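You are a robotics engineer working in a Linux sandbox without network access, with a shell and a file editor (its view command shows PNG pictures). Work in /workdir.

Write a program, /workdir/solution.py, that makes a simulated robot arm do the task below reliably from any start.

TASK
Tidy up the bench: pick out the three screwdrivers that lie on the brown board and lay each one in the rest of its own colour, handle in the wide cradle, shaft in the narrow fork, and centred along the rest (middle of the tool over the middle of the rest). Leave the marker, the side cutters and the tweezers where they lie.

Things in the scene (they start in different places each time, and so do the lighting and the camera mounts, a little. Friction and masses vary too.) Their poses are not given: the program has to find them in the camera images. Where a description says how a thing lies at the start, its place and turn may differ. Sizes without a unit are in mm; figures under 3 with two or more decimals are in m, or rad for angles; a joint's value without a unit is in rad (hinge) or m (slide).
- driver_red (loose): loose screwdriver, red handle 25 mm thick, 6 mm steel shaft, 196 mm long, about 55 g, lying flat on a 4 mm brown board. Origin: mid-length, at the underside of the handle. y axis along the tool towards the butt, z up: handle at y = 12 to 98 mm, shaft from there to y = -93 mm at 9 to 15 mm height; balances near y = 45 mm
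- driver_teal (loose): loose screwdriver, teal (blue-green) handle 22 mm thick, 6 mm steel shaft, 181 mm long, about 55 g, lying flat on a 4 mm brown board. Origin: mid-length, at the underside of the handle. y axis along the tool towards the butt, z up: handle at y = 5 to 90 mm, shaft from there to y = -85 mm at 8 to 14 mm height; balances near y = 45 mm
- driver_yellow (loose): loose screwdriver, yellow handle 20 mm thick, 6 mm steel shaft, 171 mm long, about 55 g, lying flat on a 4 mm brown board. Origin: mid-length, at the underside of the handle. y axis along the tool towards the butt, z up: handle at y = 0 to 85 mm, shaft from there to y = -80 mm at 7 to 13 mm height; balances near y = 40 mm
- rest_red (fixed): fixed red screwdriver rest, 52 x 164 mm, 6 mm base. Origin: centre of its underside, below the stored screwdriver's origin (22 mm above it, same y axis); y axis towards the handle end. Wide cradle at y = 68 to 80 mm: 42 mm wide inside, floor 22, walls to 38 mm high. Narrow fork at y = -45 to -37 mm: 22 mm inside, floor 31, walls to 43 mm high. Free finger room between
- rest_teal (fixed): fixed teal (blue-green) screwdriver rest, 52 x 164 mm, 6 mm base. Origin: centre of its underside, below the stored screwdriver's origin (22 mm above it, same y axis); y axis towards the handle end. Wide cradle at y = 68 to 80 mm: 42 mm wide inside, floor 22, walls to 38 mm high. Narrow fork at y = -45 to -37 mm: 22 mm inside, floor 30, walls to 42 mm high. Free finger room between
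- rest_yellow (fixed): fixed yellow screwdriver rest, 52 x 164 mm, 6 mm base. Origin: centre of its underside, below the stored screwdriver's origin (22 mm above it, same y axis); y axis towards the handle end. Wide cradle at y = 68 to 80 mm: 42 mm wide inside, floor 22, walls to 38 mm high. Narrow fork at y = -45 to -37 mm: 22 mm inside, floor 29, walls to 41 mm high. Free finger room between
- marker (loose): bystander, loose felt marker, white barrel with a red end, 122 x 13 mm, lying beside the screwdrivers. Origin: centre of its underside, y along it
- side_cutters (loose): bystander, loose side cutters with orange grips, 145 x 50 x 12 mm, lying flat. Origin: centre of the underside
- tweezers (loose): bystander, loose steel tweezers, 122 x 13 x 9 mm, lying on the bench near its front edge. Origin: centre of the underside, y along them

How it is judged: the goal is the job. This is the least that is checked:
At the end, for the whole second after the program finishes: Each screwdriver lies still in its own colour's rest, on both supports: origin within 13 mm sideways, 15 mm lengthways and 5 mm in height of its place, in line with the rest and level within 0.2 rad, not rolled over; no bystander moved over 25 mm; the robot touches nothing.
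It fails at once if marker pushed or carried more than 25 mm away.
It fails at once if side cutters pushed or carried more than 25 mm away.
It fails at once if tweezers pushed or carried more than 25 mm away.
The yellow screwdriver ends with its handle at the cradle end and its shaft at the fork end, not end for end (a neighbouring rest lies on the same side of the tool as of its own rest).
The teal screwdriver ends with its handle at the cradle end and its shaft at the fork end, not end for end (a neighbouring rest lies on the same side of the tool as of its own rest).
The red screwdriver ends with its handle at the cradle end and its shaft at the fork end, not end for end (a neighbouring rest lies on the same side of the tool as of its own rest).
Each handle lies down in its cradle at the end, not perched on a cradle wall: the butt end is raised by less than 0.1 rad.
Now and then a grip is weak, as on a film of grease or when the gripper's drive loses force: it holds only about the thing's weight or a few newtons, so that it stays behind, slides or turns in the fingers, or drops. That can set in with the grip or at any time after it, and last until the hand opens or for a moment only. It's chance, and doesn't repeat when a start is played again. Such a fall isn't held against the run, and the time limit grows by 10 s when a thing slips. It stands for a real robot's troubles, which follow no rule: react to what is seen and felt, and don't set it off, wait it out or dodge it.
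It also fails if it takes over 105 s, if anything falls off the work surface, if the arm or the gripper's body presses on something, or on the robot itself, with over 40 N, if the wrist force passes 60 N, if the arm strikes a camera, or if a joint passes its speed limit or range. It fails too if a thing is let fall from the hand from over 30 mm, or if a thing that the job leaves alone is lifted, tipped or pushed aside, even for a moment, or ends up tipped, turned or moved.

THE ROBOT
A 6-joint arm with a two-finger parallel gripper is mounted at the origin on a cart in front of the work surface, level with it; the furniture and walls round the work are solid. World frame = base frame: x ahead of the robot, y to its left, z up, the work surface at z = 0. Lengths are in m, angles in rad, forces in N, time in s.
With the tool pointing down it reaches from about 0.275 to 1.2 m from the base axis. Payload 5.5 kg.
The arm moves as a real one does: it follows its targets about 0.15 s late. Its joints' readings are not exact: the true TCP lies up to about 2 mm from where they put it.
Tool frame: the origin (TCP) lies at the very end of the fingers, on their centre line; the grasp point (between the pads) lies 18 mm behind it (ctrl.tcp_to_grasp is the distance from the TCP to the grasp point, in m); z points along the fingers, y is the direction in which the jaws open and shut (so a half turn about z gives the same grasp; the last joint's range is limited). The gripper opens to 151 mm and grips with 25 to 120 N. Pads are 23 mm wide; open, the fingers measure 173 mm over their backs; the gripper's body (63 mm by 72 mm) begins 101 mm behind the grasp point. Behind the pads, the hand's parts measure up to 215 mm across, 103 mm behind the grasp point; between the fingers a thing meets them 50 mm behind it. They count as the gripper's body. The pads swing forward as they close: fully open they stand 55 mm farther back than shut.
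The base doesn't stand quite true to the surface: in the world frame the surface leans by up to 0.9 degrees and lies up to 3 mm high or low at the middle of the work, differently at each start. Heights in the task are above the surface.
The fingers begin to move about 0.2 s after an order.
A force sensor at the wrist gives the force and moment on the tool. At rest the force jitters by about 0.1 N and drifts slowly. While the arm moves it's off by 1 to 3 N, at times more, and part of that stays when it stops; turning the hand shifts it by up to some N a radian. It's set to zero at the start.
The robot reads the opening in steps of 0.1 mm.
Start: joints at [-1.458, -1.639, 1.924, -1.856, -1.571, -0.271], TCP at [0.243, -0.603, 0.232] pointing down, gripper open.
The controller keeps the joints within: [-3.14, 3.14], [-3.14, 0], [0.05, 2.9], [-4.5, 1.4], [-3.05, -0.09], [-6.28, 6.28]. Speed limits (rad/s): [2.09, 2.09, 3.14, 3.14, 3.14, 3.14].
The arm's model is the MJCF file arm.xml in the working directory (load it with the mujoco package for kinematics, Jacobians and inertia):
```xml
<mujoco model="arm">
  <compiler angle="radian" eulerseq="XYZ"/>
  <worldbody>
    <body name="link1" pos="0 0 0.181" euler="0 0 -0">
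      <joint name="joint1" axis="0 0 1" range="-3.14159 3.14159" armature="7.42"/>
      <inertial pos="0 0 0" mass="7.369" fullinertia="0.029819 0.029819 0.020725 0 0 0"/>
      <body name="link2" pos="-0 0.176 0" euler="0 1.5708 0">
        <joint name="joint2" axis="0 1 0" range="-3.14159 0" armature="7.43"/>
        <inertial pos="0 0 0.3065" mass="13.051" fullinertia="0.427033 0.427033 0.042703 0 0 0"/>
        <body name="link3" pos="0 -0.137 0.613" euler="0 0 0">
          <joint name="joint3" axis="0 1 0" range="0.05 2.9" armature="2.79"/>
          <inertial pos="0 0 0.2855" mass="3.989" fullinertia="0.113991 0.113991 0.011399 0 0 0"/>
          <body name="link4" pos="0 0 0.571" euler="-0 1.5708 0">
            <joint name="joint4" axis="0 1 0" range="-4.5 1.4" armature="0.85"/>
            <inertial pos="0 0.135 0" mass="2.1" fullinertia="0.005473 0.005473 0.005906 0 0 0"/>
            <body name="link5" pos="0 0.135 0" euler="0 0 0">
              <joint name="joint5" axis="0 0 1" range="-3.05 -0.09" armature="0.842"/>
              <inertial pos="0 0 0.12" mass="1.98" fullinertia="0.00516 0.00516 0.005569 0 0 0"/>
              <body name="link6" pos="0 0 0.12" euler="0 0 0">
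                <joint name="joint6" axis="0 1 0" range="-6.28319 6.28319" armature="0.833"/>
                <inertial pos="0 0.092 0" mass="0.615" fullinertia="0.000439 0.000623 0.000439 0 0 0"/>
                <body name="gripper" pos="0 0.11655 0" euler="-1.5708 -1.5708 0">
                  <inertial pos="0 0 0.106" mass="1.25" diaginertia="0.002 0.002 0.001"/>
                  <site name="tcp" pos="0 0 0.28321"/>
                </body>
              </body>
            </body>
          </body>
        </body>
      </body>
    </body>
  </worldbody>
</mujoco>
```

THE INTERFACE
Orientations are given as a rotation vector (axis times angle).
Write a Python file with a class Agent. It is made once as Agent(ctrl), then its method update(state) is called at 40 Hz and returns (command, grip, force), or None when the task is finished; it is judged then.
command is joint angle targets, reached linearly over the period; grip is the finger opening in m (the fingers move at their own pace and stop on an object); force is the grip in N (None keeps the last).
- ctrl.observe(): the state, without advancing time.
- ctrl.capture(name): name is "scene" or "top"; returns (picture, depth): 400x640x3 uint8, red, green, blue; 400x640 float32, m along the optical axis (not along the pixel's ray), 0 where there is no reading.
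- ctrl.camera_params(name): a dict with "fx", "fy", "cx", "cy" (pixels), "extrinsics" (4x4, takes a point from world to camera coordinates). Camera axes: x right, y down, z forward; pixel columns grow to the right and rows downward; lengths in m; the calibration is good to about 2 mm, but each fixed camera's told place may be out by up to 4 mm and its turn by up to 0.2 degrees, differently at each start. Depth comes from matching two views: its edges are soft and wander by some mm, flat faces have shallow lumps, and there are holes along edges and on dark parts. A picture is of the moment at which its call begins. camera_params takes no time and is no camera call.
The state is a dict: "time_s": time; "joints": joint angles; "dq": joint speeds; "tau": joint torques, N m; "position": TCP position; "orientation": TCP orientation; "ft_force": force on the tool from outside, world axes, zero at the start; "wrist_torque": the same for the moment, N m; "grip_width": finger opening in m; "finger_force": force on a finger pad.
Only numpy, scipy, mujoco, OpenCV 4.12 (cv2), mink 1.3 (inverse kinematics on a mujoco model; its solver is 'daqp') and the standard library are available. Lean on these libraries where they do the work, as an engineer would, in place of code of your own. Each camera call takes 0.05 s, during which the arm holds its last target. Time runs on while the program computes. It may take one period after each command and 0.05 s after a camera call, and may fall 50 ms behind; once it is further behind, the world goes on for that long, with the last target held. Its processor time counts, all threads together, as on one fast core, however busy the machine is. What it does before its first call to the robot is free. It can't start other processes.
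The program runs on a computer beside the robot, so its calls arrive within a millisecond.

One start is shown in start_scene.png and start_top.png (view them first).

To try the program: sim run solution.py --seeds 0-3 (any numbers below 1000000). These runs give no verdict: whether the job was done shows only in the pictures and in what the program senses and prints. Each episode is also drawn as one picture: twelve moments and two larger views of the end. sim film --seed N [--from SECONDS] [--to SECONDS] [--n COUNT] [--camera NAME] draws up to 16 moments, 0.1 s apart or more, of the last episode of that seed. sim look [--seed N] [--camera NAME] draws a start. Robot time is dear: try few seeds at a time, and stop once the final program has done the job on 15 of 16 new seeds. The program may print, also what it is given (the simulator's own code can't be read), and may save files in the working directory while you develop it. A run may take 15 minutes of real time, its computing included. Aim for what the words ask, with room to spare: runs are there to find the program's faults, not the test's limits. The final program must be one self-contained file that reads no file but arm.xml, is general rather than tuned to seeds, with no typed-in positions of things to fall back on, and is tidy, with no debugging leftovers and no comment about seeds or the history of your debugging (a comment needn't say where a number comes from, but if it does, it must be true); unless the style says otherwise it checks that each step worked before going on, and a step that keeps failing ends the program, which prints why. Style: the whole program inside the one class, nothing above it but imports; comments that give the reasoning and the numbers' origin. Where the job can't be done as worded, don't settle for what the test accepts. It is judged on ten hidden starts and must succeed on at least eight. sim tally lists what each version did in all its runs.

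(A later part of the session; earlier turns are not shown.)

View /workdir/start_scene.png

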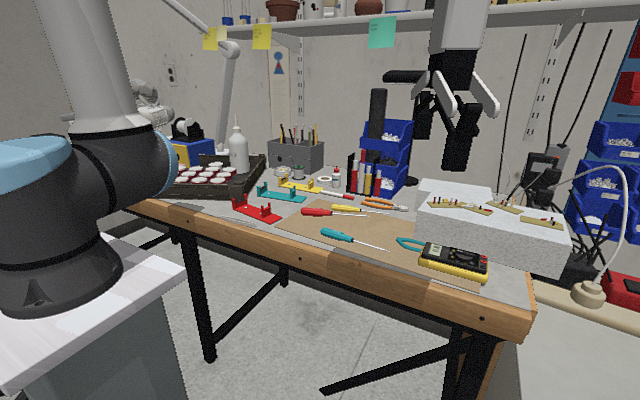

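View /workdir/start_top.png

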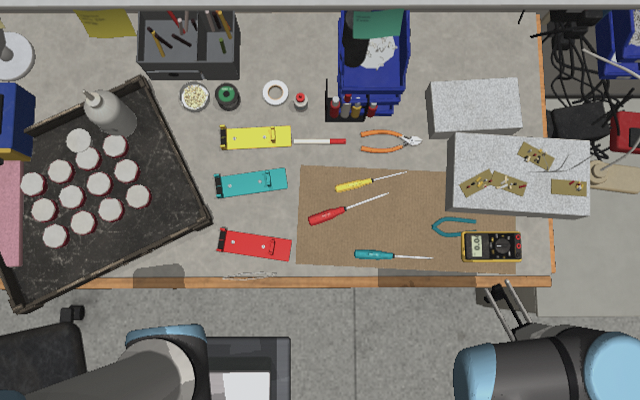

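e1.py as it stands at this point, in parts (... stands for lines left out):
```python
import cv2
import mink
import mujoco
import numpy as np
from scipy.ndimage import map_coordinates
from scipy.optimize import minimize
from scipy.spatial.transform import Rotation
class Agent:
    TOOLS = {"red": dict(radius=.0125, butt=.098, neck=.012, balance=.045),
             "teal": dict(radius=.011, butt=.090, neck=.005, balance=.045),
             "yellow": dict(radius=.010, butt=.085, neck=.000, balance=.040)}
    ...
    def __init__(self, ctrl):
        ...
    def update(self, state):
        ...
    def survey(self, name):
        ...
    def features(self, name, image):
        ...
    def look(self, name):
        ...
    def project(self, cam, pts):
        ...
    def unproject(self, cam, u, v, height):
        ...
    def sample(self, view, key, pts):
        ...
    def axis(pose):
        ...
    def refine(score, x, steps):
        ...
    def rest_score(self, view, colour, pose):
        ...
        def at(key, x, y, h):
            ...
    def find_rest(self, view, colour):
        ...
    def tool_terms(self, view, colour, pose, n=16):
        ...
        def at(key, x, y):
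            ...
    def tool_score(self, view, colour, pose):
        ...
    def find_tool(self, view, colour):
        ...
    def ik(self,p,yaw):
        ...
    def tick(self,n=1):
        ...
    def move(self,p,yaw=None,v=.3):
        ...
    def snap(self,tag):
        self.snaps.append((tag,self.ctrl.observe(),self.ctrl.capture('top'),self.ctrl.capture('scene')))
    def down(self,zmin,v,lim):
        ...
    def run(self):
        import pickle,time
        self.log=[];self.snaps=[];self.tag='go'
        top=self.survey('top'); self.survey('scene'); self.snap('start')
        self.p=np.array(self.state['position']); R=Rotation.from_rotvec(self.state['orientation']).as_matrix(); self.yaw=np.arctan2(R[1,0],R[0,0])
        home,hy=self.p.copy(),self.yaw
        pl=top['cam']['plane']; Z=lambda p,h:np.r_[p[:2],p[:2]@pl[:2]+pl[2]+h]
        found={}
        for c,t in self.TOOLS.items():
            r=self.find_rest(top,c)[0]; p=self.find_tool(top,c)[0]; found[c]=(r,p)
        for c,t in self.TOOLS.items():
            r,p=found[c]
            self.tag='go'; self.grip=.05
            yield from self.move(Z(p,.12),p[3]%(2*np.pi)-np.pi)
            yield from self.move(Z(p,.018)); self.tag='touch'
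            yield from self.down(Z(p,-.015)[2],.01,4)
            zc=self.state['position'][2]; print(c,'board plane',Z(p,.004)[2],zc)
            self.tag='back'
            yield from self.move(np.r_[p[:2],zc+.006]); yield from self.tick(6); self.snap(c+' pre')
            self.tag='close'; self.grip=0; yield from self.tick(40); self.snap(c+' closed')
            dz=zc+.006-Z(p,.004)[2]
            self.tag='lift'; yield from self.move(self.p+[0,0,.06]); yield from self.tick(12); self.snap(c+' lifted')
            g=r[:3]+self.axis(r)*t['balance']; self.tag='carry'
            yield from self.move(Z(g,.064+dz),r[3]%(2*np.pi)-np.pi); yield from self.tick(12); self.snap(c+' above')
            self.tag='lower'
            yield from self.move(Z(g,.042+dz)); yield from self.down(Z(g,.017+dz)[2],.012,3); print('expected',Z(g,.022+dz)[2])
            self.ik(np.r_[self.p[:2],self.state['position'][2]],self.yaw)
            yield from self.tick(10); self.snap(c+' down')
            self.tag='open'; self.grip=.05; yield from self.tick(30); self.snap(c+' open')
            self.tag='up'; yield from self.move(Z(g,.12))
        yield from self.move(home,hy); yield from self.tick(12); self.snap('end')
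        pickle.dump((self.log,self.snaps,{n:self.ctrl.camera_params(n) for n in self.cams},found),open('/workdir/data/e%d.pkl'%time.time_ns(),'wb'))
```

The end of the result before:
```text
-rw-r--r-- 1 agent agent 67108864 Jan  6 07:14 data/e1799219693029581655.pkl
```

```bash
cd /workdir; rm data/e*; sed -i "s/self.ctrl.capture('top'),self.ctrl.capture('scene')))/self.ctrl.capture('top')[0],self.ctrl.capture('scene')[0]))/; s/\[2\],.01,4)/[2],.005,2)/; s/\[2\],.012,3)/[2],.008,2)/; s/Z(p,.018)/Z(p,.011)/; s/Z(g,.042+dz)/Z(g,.030+dz)/" e1.py; sim run e1.py --seeds 4
cat > a1.py <<'E'
import numpy as np,pickle,glob,cv2
np.set_printoptions(precision=4,suppress=True,linewidth=160)
log,snaps,cams,found=pickle.load(open(sorted(glob.glob('data/e*'))[-1],'rb'))
for i,(tag,s,p) in enumerate(log):
    if s['time_s']<18 and (i%4==0 or (tag in('back','close','open') and i%2==0) or abs(s['ft_force'][2])>2): print(tag,'%.2f'%s['time_s'],s['position'],(s['position']-p)*1e3,s['ft_force'].round(2),s['wrist_torque'].round(3),'%.4f %.1f'%(s['grip_width'],s['finger_force']))
sel=[s for s in snaps if s[0].split()[-1] in('closed','lifted','above','down')]
for k,sl,n in((2,np.s_[90:300,170:450],'t'),(3,np.s_[110:260,200:420],'s')):
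    ims=[cv2.resize(s[k][sl][...,::-1],(500,360),interpolation=cv2.INTER_CUBIC) for s in sel]
    cv2.imwrite('pics/%s.png'%n,np.vstack([np.hstack(ims[i:i+4]) for i in(0,4,8)]))
E
python a1.py | cut -c1-170
```

View /workdir/pics/t.png

View /workdir/pics/s.png

```text
seed 4: ran (42.72 s, 0.22 s of it while the program computed)
  peaks (forces smoothed over 0.04 s; joint_speed as a share of its limit): {'wrist_N': 17.62, 'joint_speed': 0.32}
  printed:
    contact [ 0.51950644 -0.31649859  0.00370323] [ 0.51949965 -0.31647895  0.00299031] 5.362984571033647
    red board plane 0.006615314595627904 0.003703233433134334
    contact [ 0.43035344 -0.06639874  0.03550868] [ 0.43036496 -0.06640451  0.03444693] 2.6779890491383744
    expected 0.028446928517752122
    contact [ 0.5818271  -0.30354886  0.00316902] [ 0.58180526 -0.30352453  0.00242858] 6.768365296758021
    teal board plane 0.00580357754045711 0.003169022900173936
    contact [ 0.54921432 -0.08625438  0.02673822] [ 0.54924816 -0.08627017  0.02564492] 4.35551327751906
    expected 0.027244917420904645
    contact [ 0.43035129 -0.42432619  0.00476847] [ 0.43033977 -0.42430444  0.00404073] 6.343213788718819
    yellow board plane 0.007915725126803021 0.0047684746203377655
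    contact [ 0.65942486 -0.04747819  0.02578873] [ 0.65943957 -0.04746674  0.02467191] 8.806260969627902
    expected 0.025271906257604948
seed 4 drawn, picture: /workdir/pics/film_10_4.png
1 run
go 0.37 [ 0.2434 -0.6027  0.232 ] [-0.0075 -0.0095  0.0041] [-0.19  0.   -0.15] [-0.003 -0.005  0.004] 0.1508 0.0
go 0.47 [ 0.2434 -0.6027  0.232 ] [-0.5169 -0.5633  0.2211] [0.06 0.18 0.04] [-0.003  0.013  0.003] 0.1508 0.0
go 0.57 [ 0.2439 -0.6023  0.2318] [-2.5713 -2.7207  1.055 ] [-0.7  -0.11 -0.18] [-0.039  0.038 -0.006] 0.1488 0.0
go 0.67 [ 0.2458 -0.6003  0.2311] [-6.1227 -6.4027  2.4457] [-0.12 -0.38  0.47] [-0.065  0.082 -0.003] 0.1377 0.0
go 0.77 [ 0.2503 -0.5957  0.2293] [-10.6853 -11.1794   4.2644] [-0.76  0.01  0.43] [-0.102  0.103  0.001] 0.1230 0.0
go 0.87 [ 0.258  -0.5877  0.2262] [-15.7429 -16.4988   6.2775] [0.3  0.51 0.07] [-0.13   0.099  0.002] 0.1049 0.0
go 0.97 [ 0.2694 -0.576   0.2217] [-20.7966 -21.828    8.2953] [-0.54 -0.89 -1.03] [-0.12   0.1    0.004] 0.0847 0.0
go 1.07 [ 0.2845 -0.5606  0.2159] [-25.4255 -26.8329  10.213 ] [0.3  0.39 1.75] [-0.122  0.093 -0.004] 0.0684 0.0
go 1.17 [ 0.3029 -0.5417  0.2086] [-29.3188 -31.0611  11.8105] [-1.23  0.26  0.18] [-0.094  0.088 -0.002] 0.0524 0.0
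go 1.27 [ 0.3241 -0.5199  0.2003] [-32.2224 -34.2531  12.9981] [-0.15 -0.61 -0.17] [-0.068  0.043 -0.005] 0.0500 0.0
go 1.37 [ 0.3475 -0.4958  0.191 ] [-33.9702 -36.2217  13.7155] [ 1.53  0.16 -1.39] [-0.033  0.038 -0.003] 0.0500 0.0
go 1.39 [ 0.3535 -0.4896  0.1886] [-34.2117 -36.5076  13.8179] [ 0.54  0.92 -2.34] [-0.03   0.035 -0.013] 0.0500 0.0
go 1.47 [ 0.3721 -0.4704  0.1813] [-34.4629 -36.8424  13.9252] [ 0.87  0.43 -1.9 ] [-0.007  0.022 -0.008] 0.0500 0.0
go 1.49 [ 0.3783 -0.464   0.1788] [-34.3903 -36.7749  13.8918] [ 1.17  0.23 -3.17] [-0.009 -0.009 -0.012] 0.0500 0.0
go 1.57 [ 0.397  -0.4446  0.1714] [-33.697  -36.058   13.6022] [ 0.38 -0.49 -0.08] [ 0.015 -0.011 -0.006] 0.0500 0.0
go 1.67 [ 0.4213 -0.4194  0.1618] [-31.6858 -33.9649  12.8273] [-0.67  0.9   0.7 ] [ 0.052 -0.055 -0.001] 0.0500 0.0
go 1.77 [ 0.4441 -0.3956  0.1527] [-28.5919 -30.5675  11.5291] [ 1.55 -0.7  -0.53] [ 0.076 -0.079  0.011] 0.0500 0.0
go 1.87 [ 0.4646 -0.3741  0.1445] [-24.5632 -26.1654   9.8451] [ 1.73  1.28 -0.76] [ 0.101 -0.098 -0.007] 0.0500 0.0
go 1.97 [ 0.4821 -0.3558  0.1375] [-19.8486 -21.0507   7.9039] [1.26 1.05 0.11] [ 0.116 -0.113  0.003] 0.0500 0.0
go 2.07 [ 0.4962 -0.3409  0.1319] [-14.787  -15.5926   5.9135] [1.4  1.6  0.87] [ 0.123 -0.116 -0.004] 0.0500 0.0
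go 2.17 [ 0.5066 -0.3299  0.1277] [ -9.8213 -10.2555   3.8692] [0.23 0.85 0.15] [ 0.138 -0.101  0.006] 0.0500 0.0
go 2.27 [ 0.5135 -0.3226  0.1249] [-5.4146 -5.5718  2.0853] [ 0.52  0.71 -0.6 ] [ 0.094 -0.108  0.002] 0.0500 0.0
go 2.37 [ 0.5173 -0.3187  0.1234] [-2.1781 -2.1672  0.8008] [ 0.86  0.51 -0.15] [ 0.09  -0.073 -0.012] 0.0500 0.0
go 2.47 [ 0.5189 -0.317   0.1228] [-0.6136 -0.5663  2.7063] [0.42 0.26 0.21] [ 0.034 -0.037  0.001] 0.0500 0.0
go 2.57 [ 0.5196 -0.3169  0.1202] [ 0.1196 -0.4054 20.5105] [-0.03  0.37  1.96] [ 0.017 -0.012 -0.004] 0.0500 0.0
go 2.59 [ 0.5198 -0.317   0.1181] [ 0.3    -0.4923 26.5835] [-0.32  0.04  2.87] [ 0.027 -0.002 -0.018] 0.0500 0.0
go 2.62 [ 0.5199 -0.317   0.1149] [ 0.4035 -0.5379 32.3679] [ 0.59 -0.56  3.55] [ 0.03   0.016 -0.   ] 0.0500 0.0
go 2.64 [ 0.5201 -0.3172  0.1108] [ 0.5846 -0.6811 37.8216] [-0.07  0.15  4.73] [ 0.006 -0.014  0.002] 0.0500 0.0
go 2.67 [ 0.5202 -0.3173  0.1056] [ 0.7405 -0.8234 42.3668] [-0.01 -0.14  3.79] [-0.006 -0.011  0.006] 0.0500 0.0
go 2.69 [ 0.5204 -0.3174  0.0994] [ 0.859  -0.9216 45.6937] [0.46 0.18 3.25] [ 0.003 -0.012 -0.002] 0.0500 0.0
go 2.72 [ 0.5204 -0.3175  0.0923] [ 0.9364 -0.9919 47.6019] [-0.16  0.35  2.23] [ 0.003 -0.007  0.011] 0.0500 0.0
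go 2.77 [ 0.5204 -0.3175  0.0761] [ 0.9317 -0.9827 46.7362] [-0.35 -0.22  1.79] [-0.008 -0.013  0.003] 0.0500 0.0
go 2.87 [ 0.5198 -0.3168  0.0435] [ 0.3377 -0.3706 29.0248] [-0.13 -0.12 -3.37] [ 0.002 -0.011 -0.006] 0.0500 0.0
go 2.92 [ 0.5194 -0.3164  0.031 ] [-0.0945  0.0628 17.3897] [ 0.45  1.48 -2.54] [ 0.012  0.01  -0.007] 0.0500 0.0
touch 2.94 [ 0.5192 -0.3162  0.0263] [-0.2811  0.2585 12.6943] [ 0.31  2.36 -2.9 ] [0.015 0.015 0.001] 0.0500 0.0
touch 2.97 [ 0.5191 -0.3161  0.0227] [-0.422   0.3986  9.0387] [-0.3   2.35 -2.71] [ 0.021  0.013 -0.008] 0.0500 0.0
touch 2.99 [ 0.5191 -0.3161  0.02  ] [-0.4285  0.4019  6.3909] [ 0.38  0.87 -2.36] [ 0.003 -0.012 -0.003] 0.0500 0.0
touch 3.02 [ 0.5191 -0.3161  0.0181] [-0.4421  0.4233  4.4668] [-0.34  0.49 -2.05] [0.015 0.011 0.   ] 0.0500 0.0
touch 3.07 [ 0.5191 -0.3161  0.0157] [-0.3856  0.3726  2.0686] [ 0.07  0.04 -1.34] [ 0.002  0.002 -0.008] 0.0500 0.0
touch 3.17 [ 0.5193 -0.3163  0.014 ] [-0.1541  0.1551  0.4238] [0.23 0.12 0.2 ] [-0.003 -0.011 -0.008] 0.0500 0.0
touch 3.27 [ 0.5194 -0.3164  0.0137] [-0.0507  0.0434  0.3314] [0.22 0.25 0.01] [-0.003  0.002 -0.013] 0.0500 0.0
touch 3.37 [ 0.5195 -0.3165  0.0135] [-0.001   0.0029  0.5991] [0.46 0.46 0.28] [ 0.014  0.001 -0.01 ] 0.0500 0.0
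touch 3.47 [ 0.5195 -0.3165  0.013 ] [0.0064 0.0005 0.679 ] [ 0.48  0.15 -0.01] [ 0.007 -0.016 -0.005] 0.0500 0.0
touch 3.57 [ 0.5195 -0.3165  0.0126] [ 0.0061 -0.0087  0.7068] [0.6  0.33 0.39] [ 0.    -0.009  0.008] 0.0500 0.0
touch 3.67 [ 0.5195 -0.3165  0.0121] [0.0009 0.0047 0.6996] [ 0.28  0.25 -0.13] [ 0.004 -0.02  -0.011] 0.0500 0.0
touch 3.77 [ 0.5195 -0.3165  0.0116] [ 0.0005 -0.0052  0.702 ] [0.42 0.46 0.03] [ 0.018 -0.016 -0.02 ] 0.0500 0.0
touch 3.87 [ 0.5195 -0.3165  0.0111] [-0.0043 -0.0012  0.6976] [0.26 0.29 0.15] [ 0.005 -0.005  0.001] 0.0500 0.0
touch 3.97 [ 0.5195 -0.3165  0.0106] [ 0.0024 -0.005   0.704 ] [ 0.24  0.26 -0.03] [ 0.017 -0.007 -0.004] 0.0500 0.0
touch 4.07 [ 0.5195 -0.3165  0.0101] [0.0041 0.0022 0.7063] [ 0.04  0.31 -0.2 ] [-0.004  0.002 -0.003] 0.0500 0.0
touch 4.17 [ 0.5195 -0.3165  0.0096] [-0.0047  0.0105  0.6884] [ 0.09 -0.14  0.31] [ 0.013  0.001 -0.012] 0.0500 0.0
touch 4.27 [ 0.5195 -0.3165  0.0091] [ 0.0054 -0.0083  0.705 ] [ 0.26  0.24 -0.17] [ 0.003  0.005 -0.005] 0.0500 0.0
touch 4.37 [ 0.5195 -0.3165  0.0086] [ 0.0065 -0.0022  0.7037] [ 0.29  0.12 -0.04] [ 0.009 -0.01  -0.001] 0.0500 0.0
touch 4.47 [ 0.5195 -0.3165  0.0081] [ 0.0015 -0.0017  0.7058] [ 0.2   0.34 -0.12] [ 0.003 -0.003 -0.013] 0.0500 0.0
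touch 4.57 [ 0.5195 -0.3165  0.0076] [ 0.0001 -0.0076  0.7009] [ 0.22  0.42 -0.07] [-0.004 -0.005 -0.005] 0.0500 0.0
touch 4.67 [ 0.5195 -0.3165  0.0071] [0.0044 0.0037 0.7033] [ 0.31  0.22 -0.16] [-0.003 -0.015 -0.013] 0.0500 0.0
touch 4.77 [ 0.5195 -0.3165  0.0066] [ 0.0027 -0.0058  0.6989] [ 0.28 -0.01  0.28] [-0.002 -0.006 -0.002] 0.0500 0.0
touch 4.87 [ 0.5195 -0.3165  0.0061] [0.0062 0.0003 0.7027] [0.51 0.51 0.29] [0.001 0.01  0.   ] 0.0500 0.0
touch 4.97 [ 0.5195 -0.3165  0.0056] [-0.0034 -0.0012  0.7004] [0.03 0.37 0.08] [ 0.002 -0.033 -0.017] 0.0500 0.0
touch 5.07 [ 0.5195 -0.3165  0.0051] [ 0.0024 -0.0053  0.7056] [ 0.05  0.61 -0.19] [ 0.013  0.006 -0.001] 0.0500 0.0
touch 5.17 [ 0.5195 -0.3165  0.0046] [ 0.0071 -0.01    0.7096] [ 0.34  0.37 -0.23] [ 0.013 -0.014 -0.004] 0.0500 0.0
touch 5.27 [ 0.5195 -0.3165  0.0041] [ 0.015  -0.0076  0.7079] [0.39 0.2  0.03] [-0.006 -0.01  -0.003] 0.0500 0.0
touch 5.34 [ 0.5195 -0.3165  0.0037] [ 0.0068 -0.0196  0.7129] [-0.87  1.45  5.45] [ 0.529  0.544 -0.043] 0.0500 2.8
back 5.37 [ 0.5195 -0.3165  0.0037] [ 0.0467 -0.0504  0.6636] [-2.46  4.   10.28] [ 1.398  1.354 -0.108] 0.0500 5.2
back 5.39 [ 0.5196 -0.3165  0.0036] [ 0.0679 -0.0559  0.5305] [-3.92  5.27 14.32] [ 1.974  1.919 -0.142] 0.0501 7.0
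back 5.42 [ 0.5196 -0.3166  0.0036] [ 0.0839 -0.0724  0.2867] [-4.3   6.46 16.66] [ 2.37   2.321 -0.175] 0.0501 8.3
back 5.44 [ 0.5196 -0.3166  0.0036] [ 0.1065 -0.0868 -0.0723] [-4.91  6.58 17.24] [ 2.514  2.49  -0.169] 0.0501 8.6
back 5.47 [ 0.5196 -0.3166  0.0036] [ 0.107  -0.0779 -0.57  ] [-4.5   6.18 15.59] [ 2.309  2.322 -0.161] 0.0501 7.8
back 5.49 [ 0.5196 -0.3165  0.0037] [ 0.0878 -0.0644 -1.172 ] [-3.19  4.69 11.18] [ 1.731  1.75  -0.115] 0.0501 5.5
back 5.52 [ 0.5196 -0.3165  0.0037] [ 0.0603 -0.0392 -1.8265] [-1.24  2.26  3.93] [ 0.713  0.767 -0.059] 0.0500 2.1
back 5.57 [ 0.5195 -0.3164  0.0041] [-0.0226  0.0299 -3.0271] [ 0.36  0.55 -0.15] [-0.003 -0.002 -0.002] 0.0500 0.0
back 5.62 [ 0.5195 -0.3164  0.005 ] [-0.0423  0.0553 -3.5393] [ 0.25  0.53 -0.25] [ 0.013 -0.005 -0.001] 0.0500 0.0
back 5.67 [ 0.5195 -0.3164  0.0061] [-0.0324  0.0431 -3.2385] [0.23 0.11 0.1 ] [ 0.014  0.007 -0.004] 0.0500 0.0
back 5.72 [ 0.5195 -0.3165  0.0074] [-0.0104  0.0081 -2.3329] [0.36 0.01 0.69] [ 0.014  0.006 -0.003] 0.0500 0.0
back 5.77 [ 0.5195 -0.3165  0.0084] [ 0.0347 -0.0317 -1.3352] [0.15 0.21 0.36] [ 0.012  0.006 -0.005] 0.0500 0.0
back 5.82 [ 0.5195 -0.3165  0.009 ] [ 0.0492 -0.0543 -0.6805] [-0.01  0.01  0.38] [ 0.006 -0.01   0.01 ] 0.0500 0.0
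back 5.87 [ 0.5196 -0.3165  0.0094] [ 0.0512 -0.0567 -0.319 ] [ 0.24  0.14 -0.18] [-0.01  -0.004 -0.008] 0.0500 0.0
close 6.02 [ 0.5195 -0.3165  0.0097] [ 0.0149 -0.0064 -0.0375] [0.23 0.35 0.08] [ 0.007  0.003 -0.011] 0.0500 0.0
close 6.07 [ 0.5195 -0.3165  0.0097] [ 0.003  -0.0174 -0.0131] [ 0.08  0.31 -0.19] [ 0.014  0.003 -0.001] 0.0500 0.0
close 6.12 [ 0.5195 -0.3165  0.0097] [-0.0001  0.0032 -0.0147] [ 0.01  0.37 -0.16] [ 0.007 -0.005 -0.008] 0.0500 0.0
close 6.17 [ 0.5195 -0.3165  0.0097] [ 0.0029 -0.0018 -0.0034] [ 0.1   0.51 -0.19] [ 0.003 -0.016 -0.008] 0.0500 0.0
close 6.22 [ 0.5195 -0.3165  0.0097] [ 0.0073 -0.0035 -0.0004] [ 0.26  0.34 -0.05] [-0.002 -0.002  0.002] 0.0475 0.0
close 6.27 [ 0.5195 -0.3165  0.0097] [ 0.0093 -0.0098  0.007 ] [ 0.31  0.34 -0.22] [ 0.006 -0.007  0.   ] 0.0397 0.0
close 6.32 [ 0.5195 -0.3165  0.0097] [-0.0004 -0.0097 -0.0056] [ 0.15  0.26 -0.17] [-0.004 -0.001  0.013] 0.0317 0.0
close 6.37 [ 0.5195 -0.3165  0.0097] [ 0.0358 -0.0212  0.0234] [0.42 0.39 0.43] [ 0.025 -0.002 -0.013] 0.0237 0.4
close 6.39 [ 0.5197 -0.3167  0.01  ] [ 0.2001 -0.1778  0.253 ] [ 3.75 -2.57  5.35] [-0.592 -0.743 -0.011] 0.0215 40.3
close 6.42 [ 0.5198 -0.3168  0.0101] [ 0.3304 -0.3124  0.3752] [ 0.76 -0.06  3.31] [ 0.035 -0.2    0.007] 0.0215 40.7
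close 6.44 [ 0.5198 -0.3168  0.0101] [ 0.3185 -0.3053  0.3554] [0.67 0.15 4.53] [-0.007 -0.189 -0.009] 0.0215 40.8
close 6.47 [ 0.5198 -0.3168  0.0101] [ 0.3301 -0.3155  0.368 ] [0.49 0.33 4.29] [ 0.066 -0.12  -0.006] 0.0215 40.8
close 6.49 [ 0.5198 -0.3168  0.0101] [ 0.3226 -0.3006  0.3528] [0.73 0.38 4.45] [ 0.075 -0.123 -0.004] 0.0215 40.8
close 6.52 [ 0.5198 -0.3168  0.0101] [ 0.331  -0.3148  0.3679] [0.49 0.42 4.3 ] [ 0.079 -0.115 -0.006] 0.0215 40.8
close 6.54 [ 0.5198 -0.3168  0.0101] [ 0.3257 -0.3138  0.3632] [0.57 0.28 4.33] [ 0.079 -0.117  0.01 ] 0.0215 40.8
close 6.57 [ 0.5198 -0.3168  0.0101] [ 0.3215 -0.3057  0.3529] [0.43 0.38 4.35] [ 0.078 -0.127  0.011] 0.0215 40.8
close 6.59 [ 0.5198 -0.3168  0.0101] [ 0.3175 -0.296   0.3505] [0.43 0.48 4.33] [ 0.092 -0.119 -0.01 ] 0.0215 40.8
close 6.62 [ 0.5198 -0.3168  0.0101] [ 0.3272 -0.3066  0.359 ] [0.45 0.48 4.36] [ 0.083 -0.101 -0.005] 0.0215 40.8
close 6.64 [ 0.5198 -0.3168  0.0101] [ 0.3298 -0.3136  0.3641] [0.53 0.47 4.29] [ 0.086 -0.116 -0.002] 0.0215 40.8
close 6.67 [ 0.5198 -0.3168  0.0101] [ 0.3222 -0.3006  0.3565] [0.59 0.36 4.27] [ 0.074 -0.112 -0.005] 0.0215 40.8
close 6.69 [ 0.5198 -0.3168  0.0101] [ 0.3137 -0.3067  0.3578] [0.59 0.41 4.32] [ 0.075 -0.119  0.   ] 0.0215 40.8
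close 6.72 [ 0.5198 -0.3168  0.0101] [ 0.3224 -0.3024  0.3574] [0.36 0.23 4.08] [ 0.093 -0.116 -0.   ] 0.0215 40.8
close 6.74 [ 0.5198 -0.3168  0.0101] [ 0.3245 -0.3089  0.3627] [0.45 0.45 4.42] [ 0.091 -0.115  0.006] 0.0215 40.8
close 6.77 [ 0.5198 -0.3168  0.0101] [ 0.3226 -0.3117  0.3578] [0.5 0.3 4.4] [ 0.09  -0.109 -0.011] 0.0215 40.8
close 6.79 [ 0.5198 -0.3168  0.0101] [ 0.329  -0.3072  0.3626] [0.39 0.26 4.31] [ 0.092 -0.107 -0.002] 0.0215 40.8
close 6.82 [ 0.5198 -0.3168  0.0101] [ 0.3164 -0.3133  0.3585] [0.49 0.33 4.13] [ 0.097 -0.117 -0.009] 0.0215 40.8
close 6.84 [ 0.5198 -0.3168  0.0101] [ 0.3211 -0.305   0.3561] [0.61 0.41 4.13] [ 0.078 -0.116 -0.01 ] 0.0215 40.8
close 6.87 [ 0.5198 -0.3168  0.0101] [ 0.3254 -0.315   0.3624] [0.54 0.19 4.37] [ 0.091 -0.117 -0.022] 0.0215 40.8
close 6.89 [ 0.5198 -0.3168  0.0101] [ 0.3259 -0.3013  0.3573] [0.43 0.3  4.46] [ 0.083 -0.112  0.001] 0.0215 40.8
close 6.92 [ 0.5198 -0.3168  0.0101] [ 0.3243 -0.3135  0.3617] [0.4  0.24 4.29] [ 0.086 -0.114 -0.004] 0.0215 40.8
close 6.94 [ 0.5198 -0.3168  0.0101] [ 0.3245 -0.2979  0.3541] [0.42 0.42 4.45] [ 0.081 -0.12  -0.012] 0.0215 40.8
close 6.97 [ 0.5198 -0.3168  0.0101] [ 0.3189 -0.3132  0.3588] [0.44 0.37 4.26] [ 0.1   -0.119 -0.001] 0.0215 40.8
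close 6.99 [ 0.5198 -0.3168  0.0101] [ 0.3212 -0.3016  0.3535] [0.5  0.37 4.35] [ 0.083 -0.118 -0.007] 0.0215 40.8
lift 7.12 [ 0.5198 -0.3168  0.0101] [ 0.3224 -0.306   0.2206] [0.39 0.26 4.23] [ 0.083 -0.105 -0.007] 0.0215 40.8
lift 7.14 [ 0.5198 -0.3168  0.0101] [ 0.324  -0.3049 -0.6064] [0.6  0.37 4.15] [ 0.055 -0.144 -0.005] 0.0215 40.8
lift 7.17 [ 0.5198 -0.3168  0.0101] [ 0.3173 -0.3056 -2.5458] [ 0.98 -0.36  2.52] [-0.139 -0.339 -0.011] 0.0215 40.6
lift 7.22 [ 0.5196 -0.3165  0.0104] [  0.0595  -0.0642 -10.1113] [ 0.1  -0.12 -2.11] [-0.001 -0.01   0.005] 0.0215 40.1
lift 7.24 [ 0.5194 -0.3164  0.0111] [ -0.124    0.1184 -15.1352] [-0.06  0.2  -2.72] [-0.006  0.012 -0.003] 0.0215 40.1
lift 7.27 [ 0.5192 -0.3162  0.0125] [ -0.282    0.2718 -20.2926] [ 0.06  0.63 -2.76] [ 0.015  0.011 -0.001] 0.0215 40.1
lift 7.29 [ 0.5191 -0.3161  0.0146] [ -0.4211   0.4108 -25.0709] [ 0.88  0.21 -2.98] [ 0.027  0.015 -0.008] 0.0215 40.1
lift 7.32 [ 0.519  -0.316   0.0177] [ -0.504    0.498  -28.9506] [ 1.08  0.06 -2.3 ] [0.011 0.026 0.001] 0.0215 40.1
lift 7.34 [ 0.519  -0.316   0.0217] [ -0.531    0.5236 -31.5201] [ 0.69  0.61 -2.82] [0.033 0.021 0.004] 0.0215 40.1
lift 7.37 [ 0.519  -0.316   0.0264] [ -0.5002   0.4824 -32.505 ] [ 0.33  0.03 -2.69] [0.013 0.029 0.002] 0.0215 40.1
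lift 7.47 [ 0.5196 -0.3166  0.0485] [  0.0857  -0.1031 -21.0914] [0.47 0.93 1.28] [-0.02  -0.012 -0.01 ] 0.0215 40.1
< truncated lines 138-168 >
...05 0.   ] 0.0207 45.5
lower 10.47 [ 0.4303 -0.0664  0.0361] [-0.0226  0.0189  0.9006] [-0.14  0.12 -0.31] [ 0.003  0.006 -0.008] 0.0207 45.5
lower 10.57 [ 0.4304 -0.0664  0.0355] [-0.0115  0.0058  1.0617] [-0.39  0.1   2.08] [-0.01   0.224  0.026] 0.0207 45.9
lower 10.59 [ 0.4304 -0.0664  0.0354] [ 0.0315 -0.0368 -0.1418] [-1.29  0.17  4.23] [0.159 0.459 0.044] 0.0207 46.2
lower 10.62 [ 0.4305 -0.0665  0.0353] [ 0.0976 -0.0801 -0.2316] [-1.56  0.47  6.02] [0.288 0.631 0.042] 0.0207 46.5
lower 10.64 [ 0.4305 -0.0665  0.0353] [ 0.1396 -0.0995 -0.2379] [-1.48  0.92  6.02] [0.491 0.666 0.052] 0.0207 46.5
lower 10.67 [ 0.4305 -0.0665  0.0353] [ 0.1477 -0.0866 -0.1866] [-1.27  1.12  5.02] [0.513 0.556 0.033] 0.0207 46.3
lower 10.69 [ 0.4305 -0.0665  0.0354] [ 0.1443 -0.0677 -0.1328] [-0.94  0.97  3.78] [0.463 0.371 0.027] 0.0207 46.2
lower 10.72 [ 0.4305 -0.0665  0.0354] [ 0.1408 -0.0484 -0.0782] [-0.58  0.84  2.82] [0.404 0.214 0.014] 0.0207 46.0
lower 10.74 [ 0.4305 -0.0664  0.0355] [ 0.1288 -0.03   -0.0449] [-0.34  0.85  2.09] [0.351 0.101 0.   ] 0.0207 45.9
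lower 10.77 [ 0.4305 -0.0664  0.0355] [ 0.1255 -0.0321 -0.0109] [-0.04  0.79  1.69] [ 0.301  0.024 -0.002] 0.0207 45.9
open 10.97 [ 0.4304 -0.0664  0.0356] [ 0.0834 -0.0159  0.0504] [0.34 0.49 0.93] [ 0.126 -0.084 -0.028] 0.0207 45.8
open 11.02 [ 0.4305 -0.0664  0.0356] [ 0.0913 -0.0201  0.0632] [0.31 0.62 0.76] [ 0.131 -0.095 -0.025] 0.0207 45.8
open 11.07 [ 0.4304 -0.0664  0.0356] [ 0.0848 -0.0162  0.0533] [0.37 0.57 0.87] [ 0.12  -0.101 -0.024] 0.0207 45.8
open 11.12 [ 0.4304 -0.0664  0.0356] [ 0.075  -0.0071  0.0469] [0.21 0.58 0.94] [ 0.127 -0.106 -0.011] 0.0207 45.8
open 11.17 [ 0.4304 -0.0664  0.0355] [ 0.0145 -0.0003  0.0087] [-0.19  0.17  0.32] [ 0.01   0.005 -0.001] 0.0270 0.0
open 11.22 [ 0.4304 -0.0664  0.0355] [ 0.0093 -0.0003  0.0071] [0.02 0.25 0.39] [0.011 0.004 0.006] 0.0351 0.0
open 11.27 [ 0.4304 -0.0664  0.0355] [-0.0071  0.0077 -0.0083] [0.09 0.38 0.31] [ 0.007  0.01  -0.008] 0.0431 0.0
open 11.32 [ 0.4304 -0.0664  0.0355] [ 0.0066 -0.0045  0.005 ] [-0.01  0.36  0.15] [-0.002  0.001  0.002] 0.0495 0.0
open 11.37 [ 0.4304 -0.0664  0.0355] [ 0.0076 -0.008   0.0032] [-0.14  0.41  0.2 ] [ 0.01  -0.005 -0.002] 0.0500 0.0
open 11.42 [ 0.4304 -0.0664  0.0355] [ 0.0021 -0.0079  0.0032] [-0.29  0.49  0.16] [ 0.003  0.01  -0.008] 0.0500 0.0
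open 11.47 [ 0.4304 -0.0664  0.0355] [-0.0012  0.     -0.0023] [-0.18  0.25  0.47] [0.012 0.01  0.004] 0.0500 0.0
open 11.52 [ 0.4304 -0.0664  0.0355] [ 0.0015 -0.0055  0.003 ] [0.01 0.46 0.04] [-0.005  0.013 -0.003] 0.0500 0.0
open 11.57 [ 0.4304 -0.0664  0.0355] [ 0.007  -0.0043  0.0031] [-0.07  0.23  0.19] [ 0.004  0.002 -0.002] 0.0500 0.0
open 11.62 [ 0.4304 -0.0664  0.0355] [ 0.0048 -0.0011  0.0048] [-0.08  0.37  0.08] [ 0.012  0.005 -0.005] 0.0500 0.0
open 11.67 [ 0.4304 -0.0664  0.0355] [-0.0007  0.006  -0.0028] [-0.03  0.58  0.11] [ 0.004 -0.006 -0.003] 0.0500 0.0
up 11.87 [ 0.4303 -0.0664  0.0357] [-0.0863  0.0479 -7.6207] [ 0.01  0.23 -0.63] [-0.003 -0.003 -0.009] 0.0500 0.0
up 11.94 [ 0.4299 -0.0662  0.039 ] [ -0.4305   0.2441 -26.2429] [ 0.03 -0.14 -2.04] [0.013 0.011 0.015] 0.0500 0.0
up 11.97 [ 0.4298 -0.0661  0.0418] [ -0.5667   0.3218 -32.7922] [ 0.09  0.2  -2.46] [ 0.013  0.029 -0.01 ] 0.0500 0.0
up 11.99 [ 0.4297 -0.066   0.0458] [ -0.6576   0.3737 -38.4681] [ 0.68 -0.1  -2.84] [ 0.017  0.037 -0.001] 0.0500 0.0
up 12.02 [ 0.4297 -0.066   0.051 ] [ -0.6637   0.3709 -42.6964] [-0.35 -0.49 -2.46] [ 0.015  0.029 -0.002] 0.0500 0.0
up 12.04 [ 0.4298 -0.0661  0.0572] [ -0.5747   0.3182 -45.0779] [-0.04 -0.82 -2.86] [0.015 0.028 0.001] 0.0500 0.0
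up 12.07 [ 0.43   -0.0662  0.0643] [ -0.401    0.2203 -45.3677] [ 0.07  0.64 -2.35] [0.004 0.013 0.008] 0.0500 0.0
up 12.17 [ 0.431  -0.0668  0.0953] [  0.678   -0.4223 -27.8585] [-0.07  0.25  3.5 ] [-0.014 -0.034  0.008] 0.0500 0.0
up 12.19 [ 0.4313 -0.0669  0.1019] [  0.8952  -0.5433 -21.418 ] [0.34 0.68 3.53] [-0.021 -0.044  0.002] 0.0500 0.0
go 12.22 [ 0.4314 -0.067   0.1075] [  1.0319  -0.6218 -15.8528] [-0.13  0.18  2.97] [-0.016 -0.024 -0.   ] 0.0500 0.0
go 12.24 [ 0.4315 -0.0671  0.112 ] [  1.0466  -0.5747 -11.3996] [0.78 1.28 2.76] [-0.013 -0.023 -0.003] 0.0500 0.0
go 12.27 [ 0.4315 -0.0671  0.1153] [ 0.9069 -0.3402 -8.0073] [0.43 0.93 2.36] [-0.005 -0.015 -0.001] 0.0500 0.0
go 12.32 [ 0.4313 -0.067   0.1195] [-0.0221  0.834  -3.8289] [-0.42  0.77  2.11] [ 0.038  0.028 -0.002] 0.0500 0.0
go 12.37 [ 0.4312 -0.0672  0.1216] [-1.6031  3.0457 -1.7799] [0.21 0.35 1.36] [ 0.092  0.062 -0.003] 0.0500 0.0
go 12.47 [ 0.4325 -0.0696  0.1229] [-6.198   9.9384 -0.3625] [-0.64  1.12  0.42] [ 0.162  0.104 -0.003] 0.0500 0.0
go 12.57 [ 0.4371 -0.0768  0.1232] [-11.9325  18.8442   0.0481] [-0.96  1.43 -0.03] [0.212 0.14  0.01 ] 0.0500 0.0
go 12.67 [ 0.4458 -0.0902  0.1233] [-17.7178  28.0544   0.2774] [-0.06  2.11  0.15] [ 0.22   0.131 -0.014] 0.0500 0.0
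go 12.77 [ 0.4586 -0.1101  0.1233] [-22.6661  36.0333   0.4927] [-0.5   1.92  0.08] [ 0.185  0.12  -0.003] 0.0500 0.0
go 12.87 [ 0.475  -0.1355  0.1233] [-26.0554  41.5746   0.7137] [ 0.14  2.11 -0.08] [ 0.123  0.099 -0.003] 0.0500 0.0
go 12.97 [ 0.4937 -0.1647  0.1233] [-27.4654  43.9103   0.8725] [-0.13  0.98  1.08] [ 0.049  0.025 -0.007] 0.0500 0.0
go 13.07 [ 0.5134 -0.1956  0.1232] [-26.6912  42.708    0.9379] [0.54 0.78 0.25] [-0.023 -0.024  0.003] 0.0500 0.0
go 13.17 [ 0.5325 -0.2256  0.1229] [-23.8633  38.1194   0.8603] [ 1.57 -0.49 -1.2 ] [-0.104 -0.065 -0.01 ] 0.0500 0.0
go 13.27 [ 0.5495 -0.2525  0.1226] [-19.3089  30.7714   0.6912] [0.39 0.44 0.91] [-0.165 -0.119  0.001] 0.0500 0.0
go 13.37 [ 0.5632 -0.2742  0.1223] [-13.6981  21.7423   0.4505] [-0.01  0.47  0.09] [-0.215 -0.133  0.001] 0.0500 0.0
go 13.47 [ 0.5729 -0.2895  0.122 ] [-7.9564 12.5259  0.2146] [ 1.2  -1.23  0.24] [-0.22  -0.134 -0.003] 0.0500 0.0
go 13.57 [ 0.5785 -0.2984  0.1219] [-3.2685  5.0829  0.1304] [ 0.88 -0.38 -0.36] [-0.162 -0.111 -0.008] 0.0500 0.0
go 13.67 [ 0.5809 -0.3021  0.1218] [-0.9339  1.3847  2.4963] [0.16 0.33 0.56] [-0.061 -0.044 -0.009] 0.0500 0.0
go 13.77 [ 0.5819 -0.3034  0.1194] [ 0.052   0.0859 20.4461] [-0.47 -0.06  2.13] [-0.017 -0.007 -0.   ] 0.0500 0.0
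go 13.79 [ 0.5821 -0.3037  0.1173] [ 0.2684 -0.1446 26.5542] [-0.13 -0.68  2.63] [-0.003 -0.015  0.001] 0.0500 0.0
go 13.82 [ 0.5822 -0.3038  0.1141] [ 0.4021 -0.2761 32.4207] [ 0.63 -0.4   2.68] [-0.014 -0.007 -0.005] 0.0500 0.0
go 13.84 [ 0.5824 -0.304   0.11  ] [ 0.5825 -0.4575 37.8009] [ 1.   -0.21  3.63] [-0.012 -0.011 -0.024] 0.0500 0.0
go 13.87 [ 0.5826 -0.3041  0.1048] [ 0.7635 -0.6231 42.3704] [0.19 0.02 2.12] [-0.003 -0.004  0.006] 0.0500 0.0
go 13.89 [ 0.5827 -0.3043  0.0986] [ 0.8993 -0.75   45.7286] [0.92 0.56 2.29] [-0.017 -0.016  0.001] 0.0500 0.0
go 13.97 [ 0.5828 -0.3044  0.0754] [ 0.9751 -0.8454 46.7902] [-0.27  0.95  1.56] [-0.002 -0.017 -0.002] 0.0500 0.0
go 14.07 [ 0.5821 -0.3038  0.0427] [ 0.3183 -0.3026 29.0414] [ 1.71  1.71 -3.05] [-0.01  -0.004 -0.004] 0.0500 0.0
go 14.09 [ 0.5819 -0.3036  0.0359] [ 0.0858 -0.1002 23.0226] [ 1.81  2.03 -3.52] [0.01  0.008 0.001] 0.0500 0.0
go 14.12 [ 0.5817 -0.3034  0.0302] [-0.142   0.1001 17.3714] [ 1.26  1.36 -3.66] [-0.006  0.003 -0.007] 0.0500 0.0
touch 14.14 [ 0.5815 -0.3033  0.0255] [-0.3393  0.2552 12.6733] [ 0.96  1.42 -3.2 ] [0.006 0.031 0.003] 0.0500 0.0
touch 14.17 [ 0.5813 -0.3031  0.0218] [-0.475   0.377   9.0125] [ 0.86  0.19 -2.79] [0.017 0.007 0.004] 0.0500 0.0
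touch 14.27 [ 0.5814 -0.3032  0.0148] [-0.4236  0.346   2.0229] [ 0.22  0.43 -1.07] [ 0.013 -0.007 -0.002] 0.0500 0.0
touch 14.37 [ 0.5816 -0.3034  0.0132] [-0.1794  0.1401  0.4077] [0.2  0.16 0.02] [ 0.003 -0.009 -0.004] 0.0500 0.0
touch 14.47 [ 0.5817 -0.3035  0.0129] [-0.0586  0.0472  0.327 ] [0.13 0.17 0.24] [ 0.003 -0.01  -0.007] 0.0500 0.0
touch 14.57 [ 0.5818 -0.3035  0.0127] [ 0.0028 -0.0088  0.604 ] [0.17 0.24 0.12] [ 0.01   0.001 -0.006] 0.0500 0.0
touch 14.67 [ 0.5818 -0.3035  0.0122] [ 0.0029 -0.0014  0.6797] [0.29 0.52 0.02] [ 0.009 -0.004  0.   ] 0.0500 0.0
touch 14.77 [ 0.5818 -0.3035  0.0118] [ 0.0124 -0.0086  0.7039] [ 0.33  0.08 -0.04] [ 0.004 -0.003  0.015] 0.0500 0.0
touch 14.87 [ 0.5818 -0.3035  0.0112] [0.0006 0.003  0.695 ] [0.35 0.23 0.19] [ 0.007 -0.003 -0.007] 0.0500 0.0
touch 14.97 [ 0.5818 -0.3035  0.0108] [0.0021 0.003  0.707 ] [0.08 0.23 0.04] [-0.004 -0.001 -0.001] 0.0500 0.0
touch 15.07 [ 0.5818 -0.3035  0.0103] [ 0.009  -0.0063  0.7071] [ 0.18 -0.07 -0.04] [-0.006 -0.009 -0.008] 0.0500 0.0
touch 15.17 [ 0.5818 -0.3035  0.0098] [ 0.0068 -0.0016  0.7053] [ 0.24 -0.07 -0.06] [ 0.003 -0.003  0.001] 0.0500 0.0
touch 15.27 [ 0.5818 -0.3035  0.0093] [ 0.0064 -0.0043  0.7021] [0.14 0.03 0.03] [-0.016 -0.013 -0.001] 0.0500 0.0
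touch 15.37 [ 0.5818 -0.3035  0.0087] [-0.0017  0.0047  0.6948] [ 0.5  -0.12  0.18] [ 0.004 -0.006  0.001] 0.0500 0.0
touch 15.47 [ 0.5818 -0.3035  0.0083] [ 0.0016 -0.0003  0.7056] [-0.    0.29  0.3 ] [ 0.004 -0.005 -0.007] 0.0500 0.0
touch 15.57 [ 0.5818 -0.3035  0.0078] [ 0.0071 -0.      0.7081] [ 0.15 -0.09  0.15] [ 0.007  0.014 -0.003] 0.0500 0.0
touch 15.67 [ 0.5818 -0.3035  0.0073] [0.0007 0.0049 0.7027] [0.43 0.08 0.02] [ 0.008 -0.002 -0.006] 0.0500 0.0
touch 15.77 [ 0.5818 -0.3035  0.0068] [-0.001  -0.0033  0.6994] [-0.02 -0.01  0.18] [-0.002  0.    -0.001] 0.0500 0.0
touch 15.87 [ 0.5818 -0.3035  0.0063] [-0.0035  0.0004  0.6991] [ 0.23 -0.08  0.42] [ 0.001  0.006 -0.006] 0.0500 0.0
touch 15.97 [ 0.5818 -0.3035  0.0057] [-0.0079  0.0005  0.6944] [-0.04  0.26 -0.  ] [ 0.015  0.001 -0.004] 0.0500 0.0
touch 16.07 [ 0.5818 -0.3035  0.0053] [0.0067 0.0019 0.701 ] [-0.12  0.15  0.26] [ 0.009  0.002 -0.014] 0.0500 0.0
touch 16.17 [ 0.5818 -0.3035  0.0048] [ 0.0063 -0.004   0.7003] [-0.18  0.19  0.29] [0.006 0.006 0.002] 0.0500 0.0
touch 16.27 [ 0.5818 -0.3035  0.0043] [-0.003  -0.0023  0.6979] [-0.2  -0.02 -0.09] [-0.019  0.007  0.005] 0.0500 0.0
touch 16.37 [ 0.5818 -0.3035  0.0038] [-0.0027 -0.008   0.7006] [-0.04 -0.03 -0.13] [-0.003  0.018  0.003] 0.0500 0.0
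touch 16.47 [ 0.5818 -0.3035  0.0033] [-0.002   0.0058  0.6976] [-0.31  0.02  0.8 ] [0.028 0.032 0.005] 0.0500 0.3
touch 16.49 [ 0.5818 -0.3035  0.0032] [ 0.0218 -0.0243  0.7404] [-1.57  1.6   6.6 ] [ 0.71   0.762 -0.055] 0.0500 3.2
back 16.52 [ 0.5819 -0.3036  0.0031] [ 0.051  -0.0428  0.6734] [-3.2   3.29 10.54] [ 1.299  1.519 -0.09 ] 0.0500 5.2
back 16.54 [ 0.5819 -0.3036  0.0031] [ 0.0752 -0.0686  0.5668] [-4.21  4.38 13.67] [ 1.724  2.055 -0.122] 0.0501 6.8
back 16.57 [ 0.5819 -0.3036  0.0031] [ 0.0941 -0.0707  0.3207] [-5.03  5.25 15.76] [ 2.064  2.42  -0.152] 0.0501 7.8
back 16.59 [ 0.5819 -0.3036  0.0031] [ 0.1138 -0.0725 -0.0377] [-5.26  5.49 16.18] [ 2.157  2.581 -0.161] 0.0501 8.0
back 16.62 [ 0.5819 -0.3036  0.0031] [ 0.11   -0.0716 -0.5416] [-4.99  5.03 14.47] [ 1.994  2.396 -0.149] 0.0501 7.3
back 16.64 [ 0.5819 -0.3036  0.0031] [ 0.0979 -0.0575 -1.1374] [-3.56  3.59 10.55] [ 1.472  1.81  -0.111] 0.0501 5.2
back 16.67 [ 0.5819 -0.3036  0.0032] [ 0.0633 -0.0301 -1.8075] [-1.7   1.65  4.12] [ 0.634  0.819 -0.04 ] 0.0500 2.0
back 16.72 [ 0.5818 -0.3035  0.0036] [-0.0251  0.0329 -3.0302] [ 0.05  0.23 -0.53] [0.002 0.001 0.003] 0.0500 0.0
back 16.77 [ 0.5818 -0.3035  0.0044] [-0.0544  0.0466 -3.5573] [ 0.52  0.22 -0.18] [-0.003  0.007 -0.002] 0.0500 0.0
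back 16.82 [ 0.5818 -0.3035  0.0056] [-0.0433  0.0417 -3.2599] [-0.13  0.15  0.37] [ 0.004  0.009 -0.003] 0.0500 0.0
back 16.87 [ 0.5818 -0.3035  0.0068] [-0.0099  0.0047 -2.3347] [0.01 0.38 0.2 ] [ 0.011  0.002 -0.014] 0.0500 0.0
back 16.92 [ 0.5818 -0.3036  0.0078] [ 0.0352 -0.0273 -1.3426] [ 0.22 -0.06  0.28] [0.001 0.003 0.008] 0.0500 0.0
back 16.97 [ 0.5819 -0.3036  0.0085] [ 0.0639 -0.0531 -0.6698] [-0.22  0.14  0.38] [-0.005  0.011 -0.004] 0.0500 0.0
back 17.02 [ 0.5819 -0.3036  0.0089] [ 0.0654 -0.0629 -0.3133] [0.15 0.08 0.04] [-0.002  0.     0.003] 0.0500 0.0
close 17.17 [ 0.5818 -0.3035  0.0091] [ 0.0114 -0.007  -0.0281] [-0.19  0.22  0.06] [0.    0.007 0.006] 0.0500 0.0
close 17.22 [ 0.5818 -0.3035  0.0092] [ 0.0062 -0.0097 -0.0106] [-0.17  0.21  0.16] [-0.001  0.016 -0.   ] 0.0500 0.0
close 17.27 [ 0.5818 -0.3035  0.0092] [ 0.0134 -0.0071 -0.0002] [-0.27 -0.01 -0.15] [-0.011 -0.004  0.008] 0.0500 0.0
close 17.32 [ 0.5818 -0.3035  0.0092] [ 0.0102 -0.0057 -0.0001] [-0.24  0.14  0.21] [0.007 0.014 0.004] 0.0500 0.0
close 17.37 [ 0.5818 -0.3035  0.0092] [ 0.0086 -0.0063  0.0107] [-0.1   0.15 -0.18] [-0.004 -0.005 -0.009] 0.0475 0.0
close 17.42 [ 0.5818 -0.3035  0.0092] [-0.005  -0.0077 -0.0021] [-0.02  0.05 -0.1 ] [-0.005 -0.004  0.01 ] 0.0397 0.0
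close 17.47 [ 0.5818 -0.3035  0.0092] [ 0.0034 -0.0041  0.0023] [-0.03  0.25  0.03] [0.005 0.003 0.012] 0.0317 0.0
close 17.52 [ 0.5818 -0.3035  0.0092] [ 0.0259 -0.0167  0.0205] [-0.24  0.2   0.26] [-0.021 -0.051  0.007] 0.0237 0.2
close 17.54 [ 0.5819 -0.3036  0.0092] [ 0.0461 -0.0339  0.0407] [-1.79  4.91 27.21] [ 1.747  1.083 -0.029] 0.0200 23.2
close 17.57 [ 0.5822 -0.3038  0.0096] [ 0.3501 -0.2602  0.4144] [1.23 0.06 1.47] [-0.023 -0.261  0.003] 0.0190 40.1
close 17.59 [ 0.5822 -0.3038  0.0096] [ 0.3486 -0.2798  0.389 ] [0.5  0.36 3.14] [ 0.089 -0.1   -0.007] 0.0190 40.6
close 17.62 [ 0.5822 -0.3038  0.0096] [ 0.3544 -0.2782  0.3848] [0.58 0.25 4.43] [ 0.122 -0.123 -0.001] 0.0190 40.8
close 17.64 [ 0.5822 -0.3038  0.0096] [ 0.3561 -0.2834  0.3849] [0.24 0.3  4.32] [ 0.084 -0.101 -0.011] 0.0190 40.8
close 17.67 [ 0.5822 -0.3038  0.0095] [ 0.3529 -0.2759  0.3807] [0.54 0.56 4.4 ] [ 0.09  -0.111 -0.012] 0.0190 40.8
close 17.69 [ 0.5822 -0.3038  0.0096] [ 0.3555 -0.2826  0.3823] [0.45 0.37 4.42] [ 0.097 -0.115 -0.005] 0.0190 40.8
close 17.72 [ 0.5822 -0.3038  0.0095] [ 0.3508 -0.272   0.373 ] [0.34 0.45 4.67] [ 0.102 -0.105 -0.003] 0.0190 40.8
close 17.74 [ 0.5822 -0.3038  0.0096] [ 0.3564 -0.2841  0.3849] [0.46 0.32 4.34] [ 0.1   -0.103  0.   ] 0.0190 40.8
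close 17.77 [ 0.5822 -0.3038  0.0095] [ 0.3508 -0.2737  0.3768] [0.34 0.46 4.44] [ 0.111 -0.107 -0.008] 0.0190 40.8
close 17.79 [ 0.5822 -0.3038  0.0096] [ 0.3534 -0.2768  0.3815] [0.4  0.5  4.35] [ 0.103 -0.108 -0.001] 0.0190 40.8
close 17.82 [ 0.5822 -0.3038  0.0095] [ 0.3567 -0.2745  0.3806] [0.48 0.43 4.42] [ 0.101 -0.107 -0.003] 0.0190 40.8
close 17.84 [ 0.5822 -0.3038  0.0096] [ 0.361  -0.2786  0.3847] [0.26 0.48 4.49] [ 0.104 -0.117 -0.001] 0.0190 40.8
close 17.87 [ 0.5822 -0.3038  0.0096] [ 0.3575 -0.2772  0.3836] [0.36 0.47 4.43] [ 0.119 -0.104 -0.015] 0.0190 40.8
close 17.89 [ 0.5822 -0.3038  0.0095] [ 0.359  -0.2862  0.3807] [0.44 0.48 4.41] [ 0.104 -0.109 -0.01 ] 0.0190 40.8
close 17.92 [ 0.5822 -0.3038  0.0096] [ 0.3598 -0.28    0.3882] [0.47 0.37 4.6 ] [ 0.106 -0.111  0.006] 0.0190 40.8
close 17.94 [ 0.5822 -0.3038  0.0096] [ 0.3578 -0.2875  0.3886] [0.26 0.51 4.37] [ 0.097 -0.111  0.005] 0.0190 40.8
close 17.97 [ 0.5822 -0.3038  0.0095] [ 0.3573 -0.2765  0.3791] [0.24 0.4  4.66] [ 0.102 -0.112 -0.002] 0.0190 40.8
close 17.99 [ 0.5822 -0.3038  0.0096] [ 0.3501 -0.2851  0.3839] [0.56 0.54 4.46] [ 0.105 -0.107 -0.005] 0.0190 40.8
```

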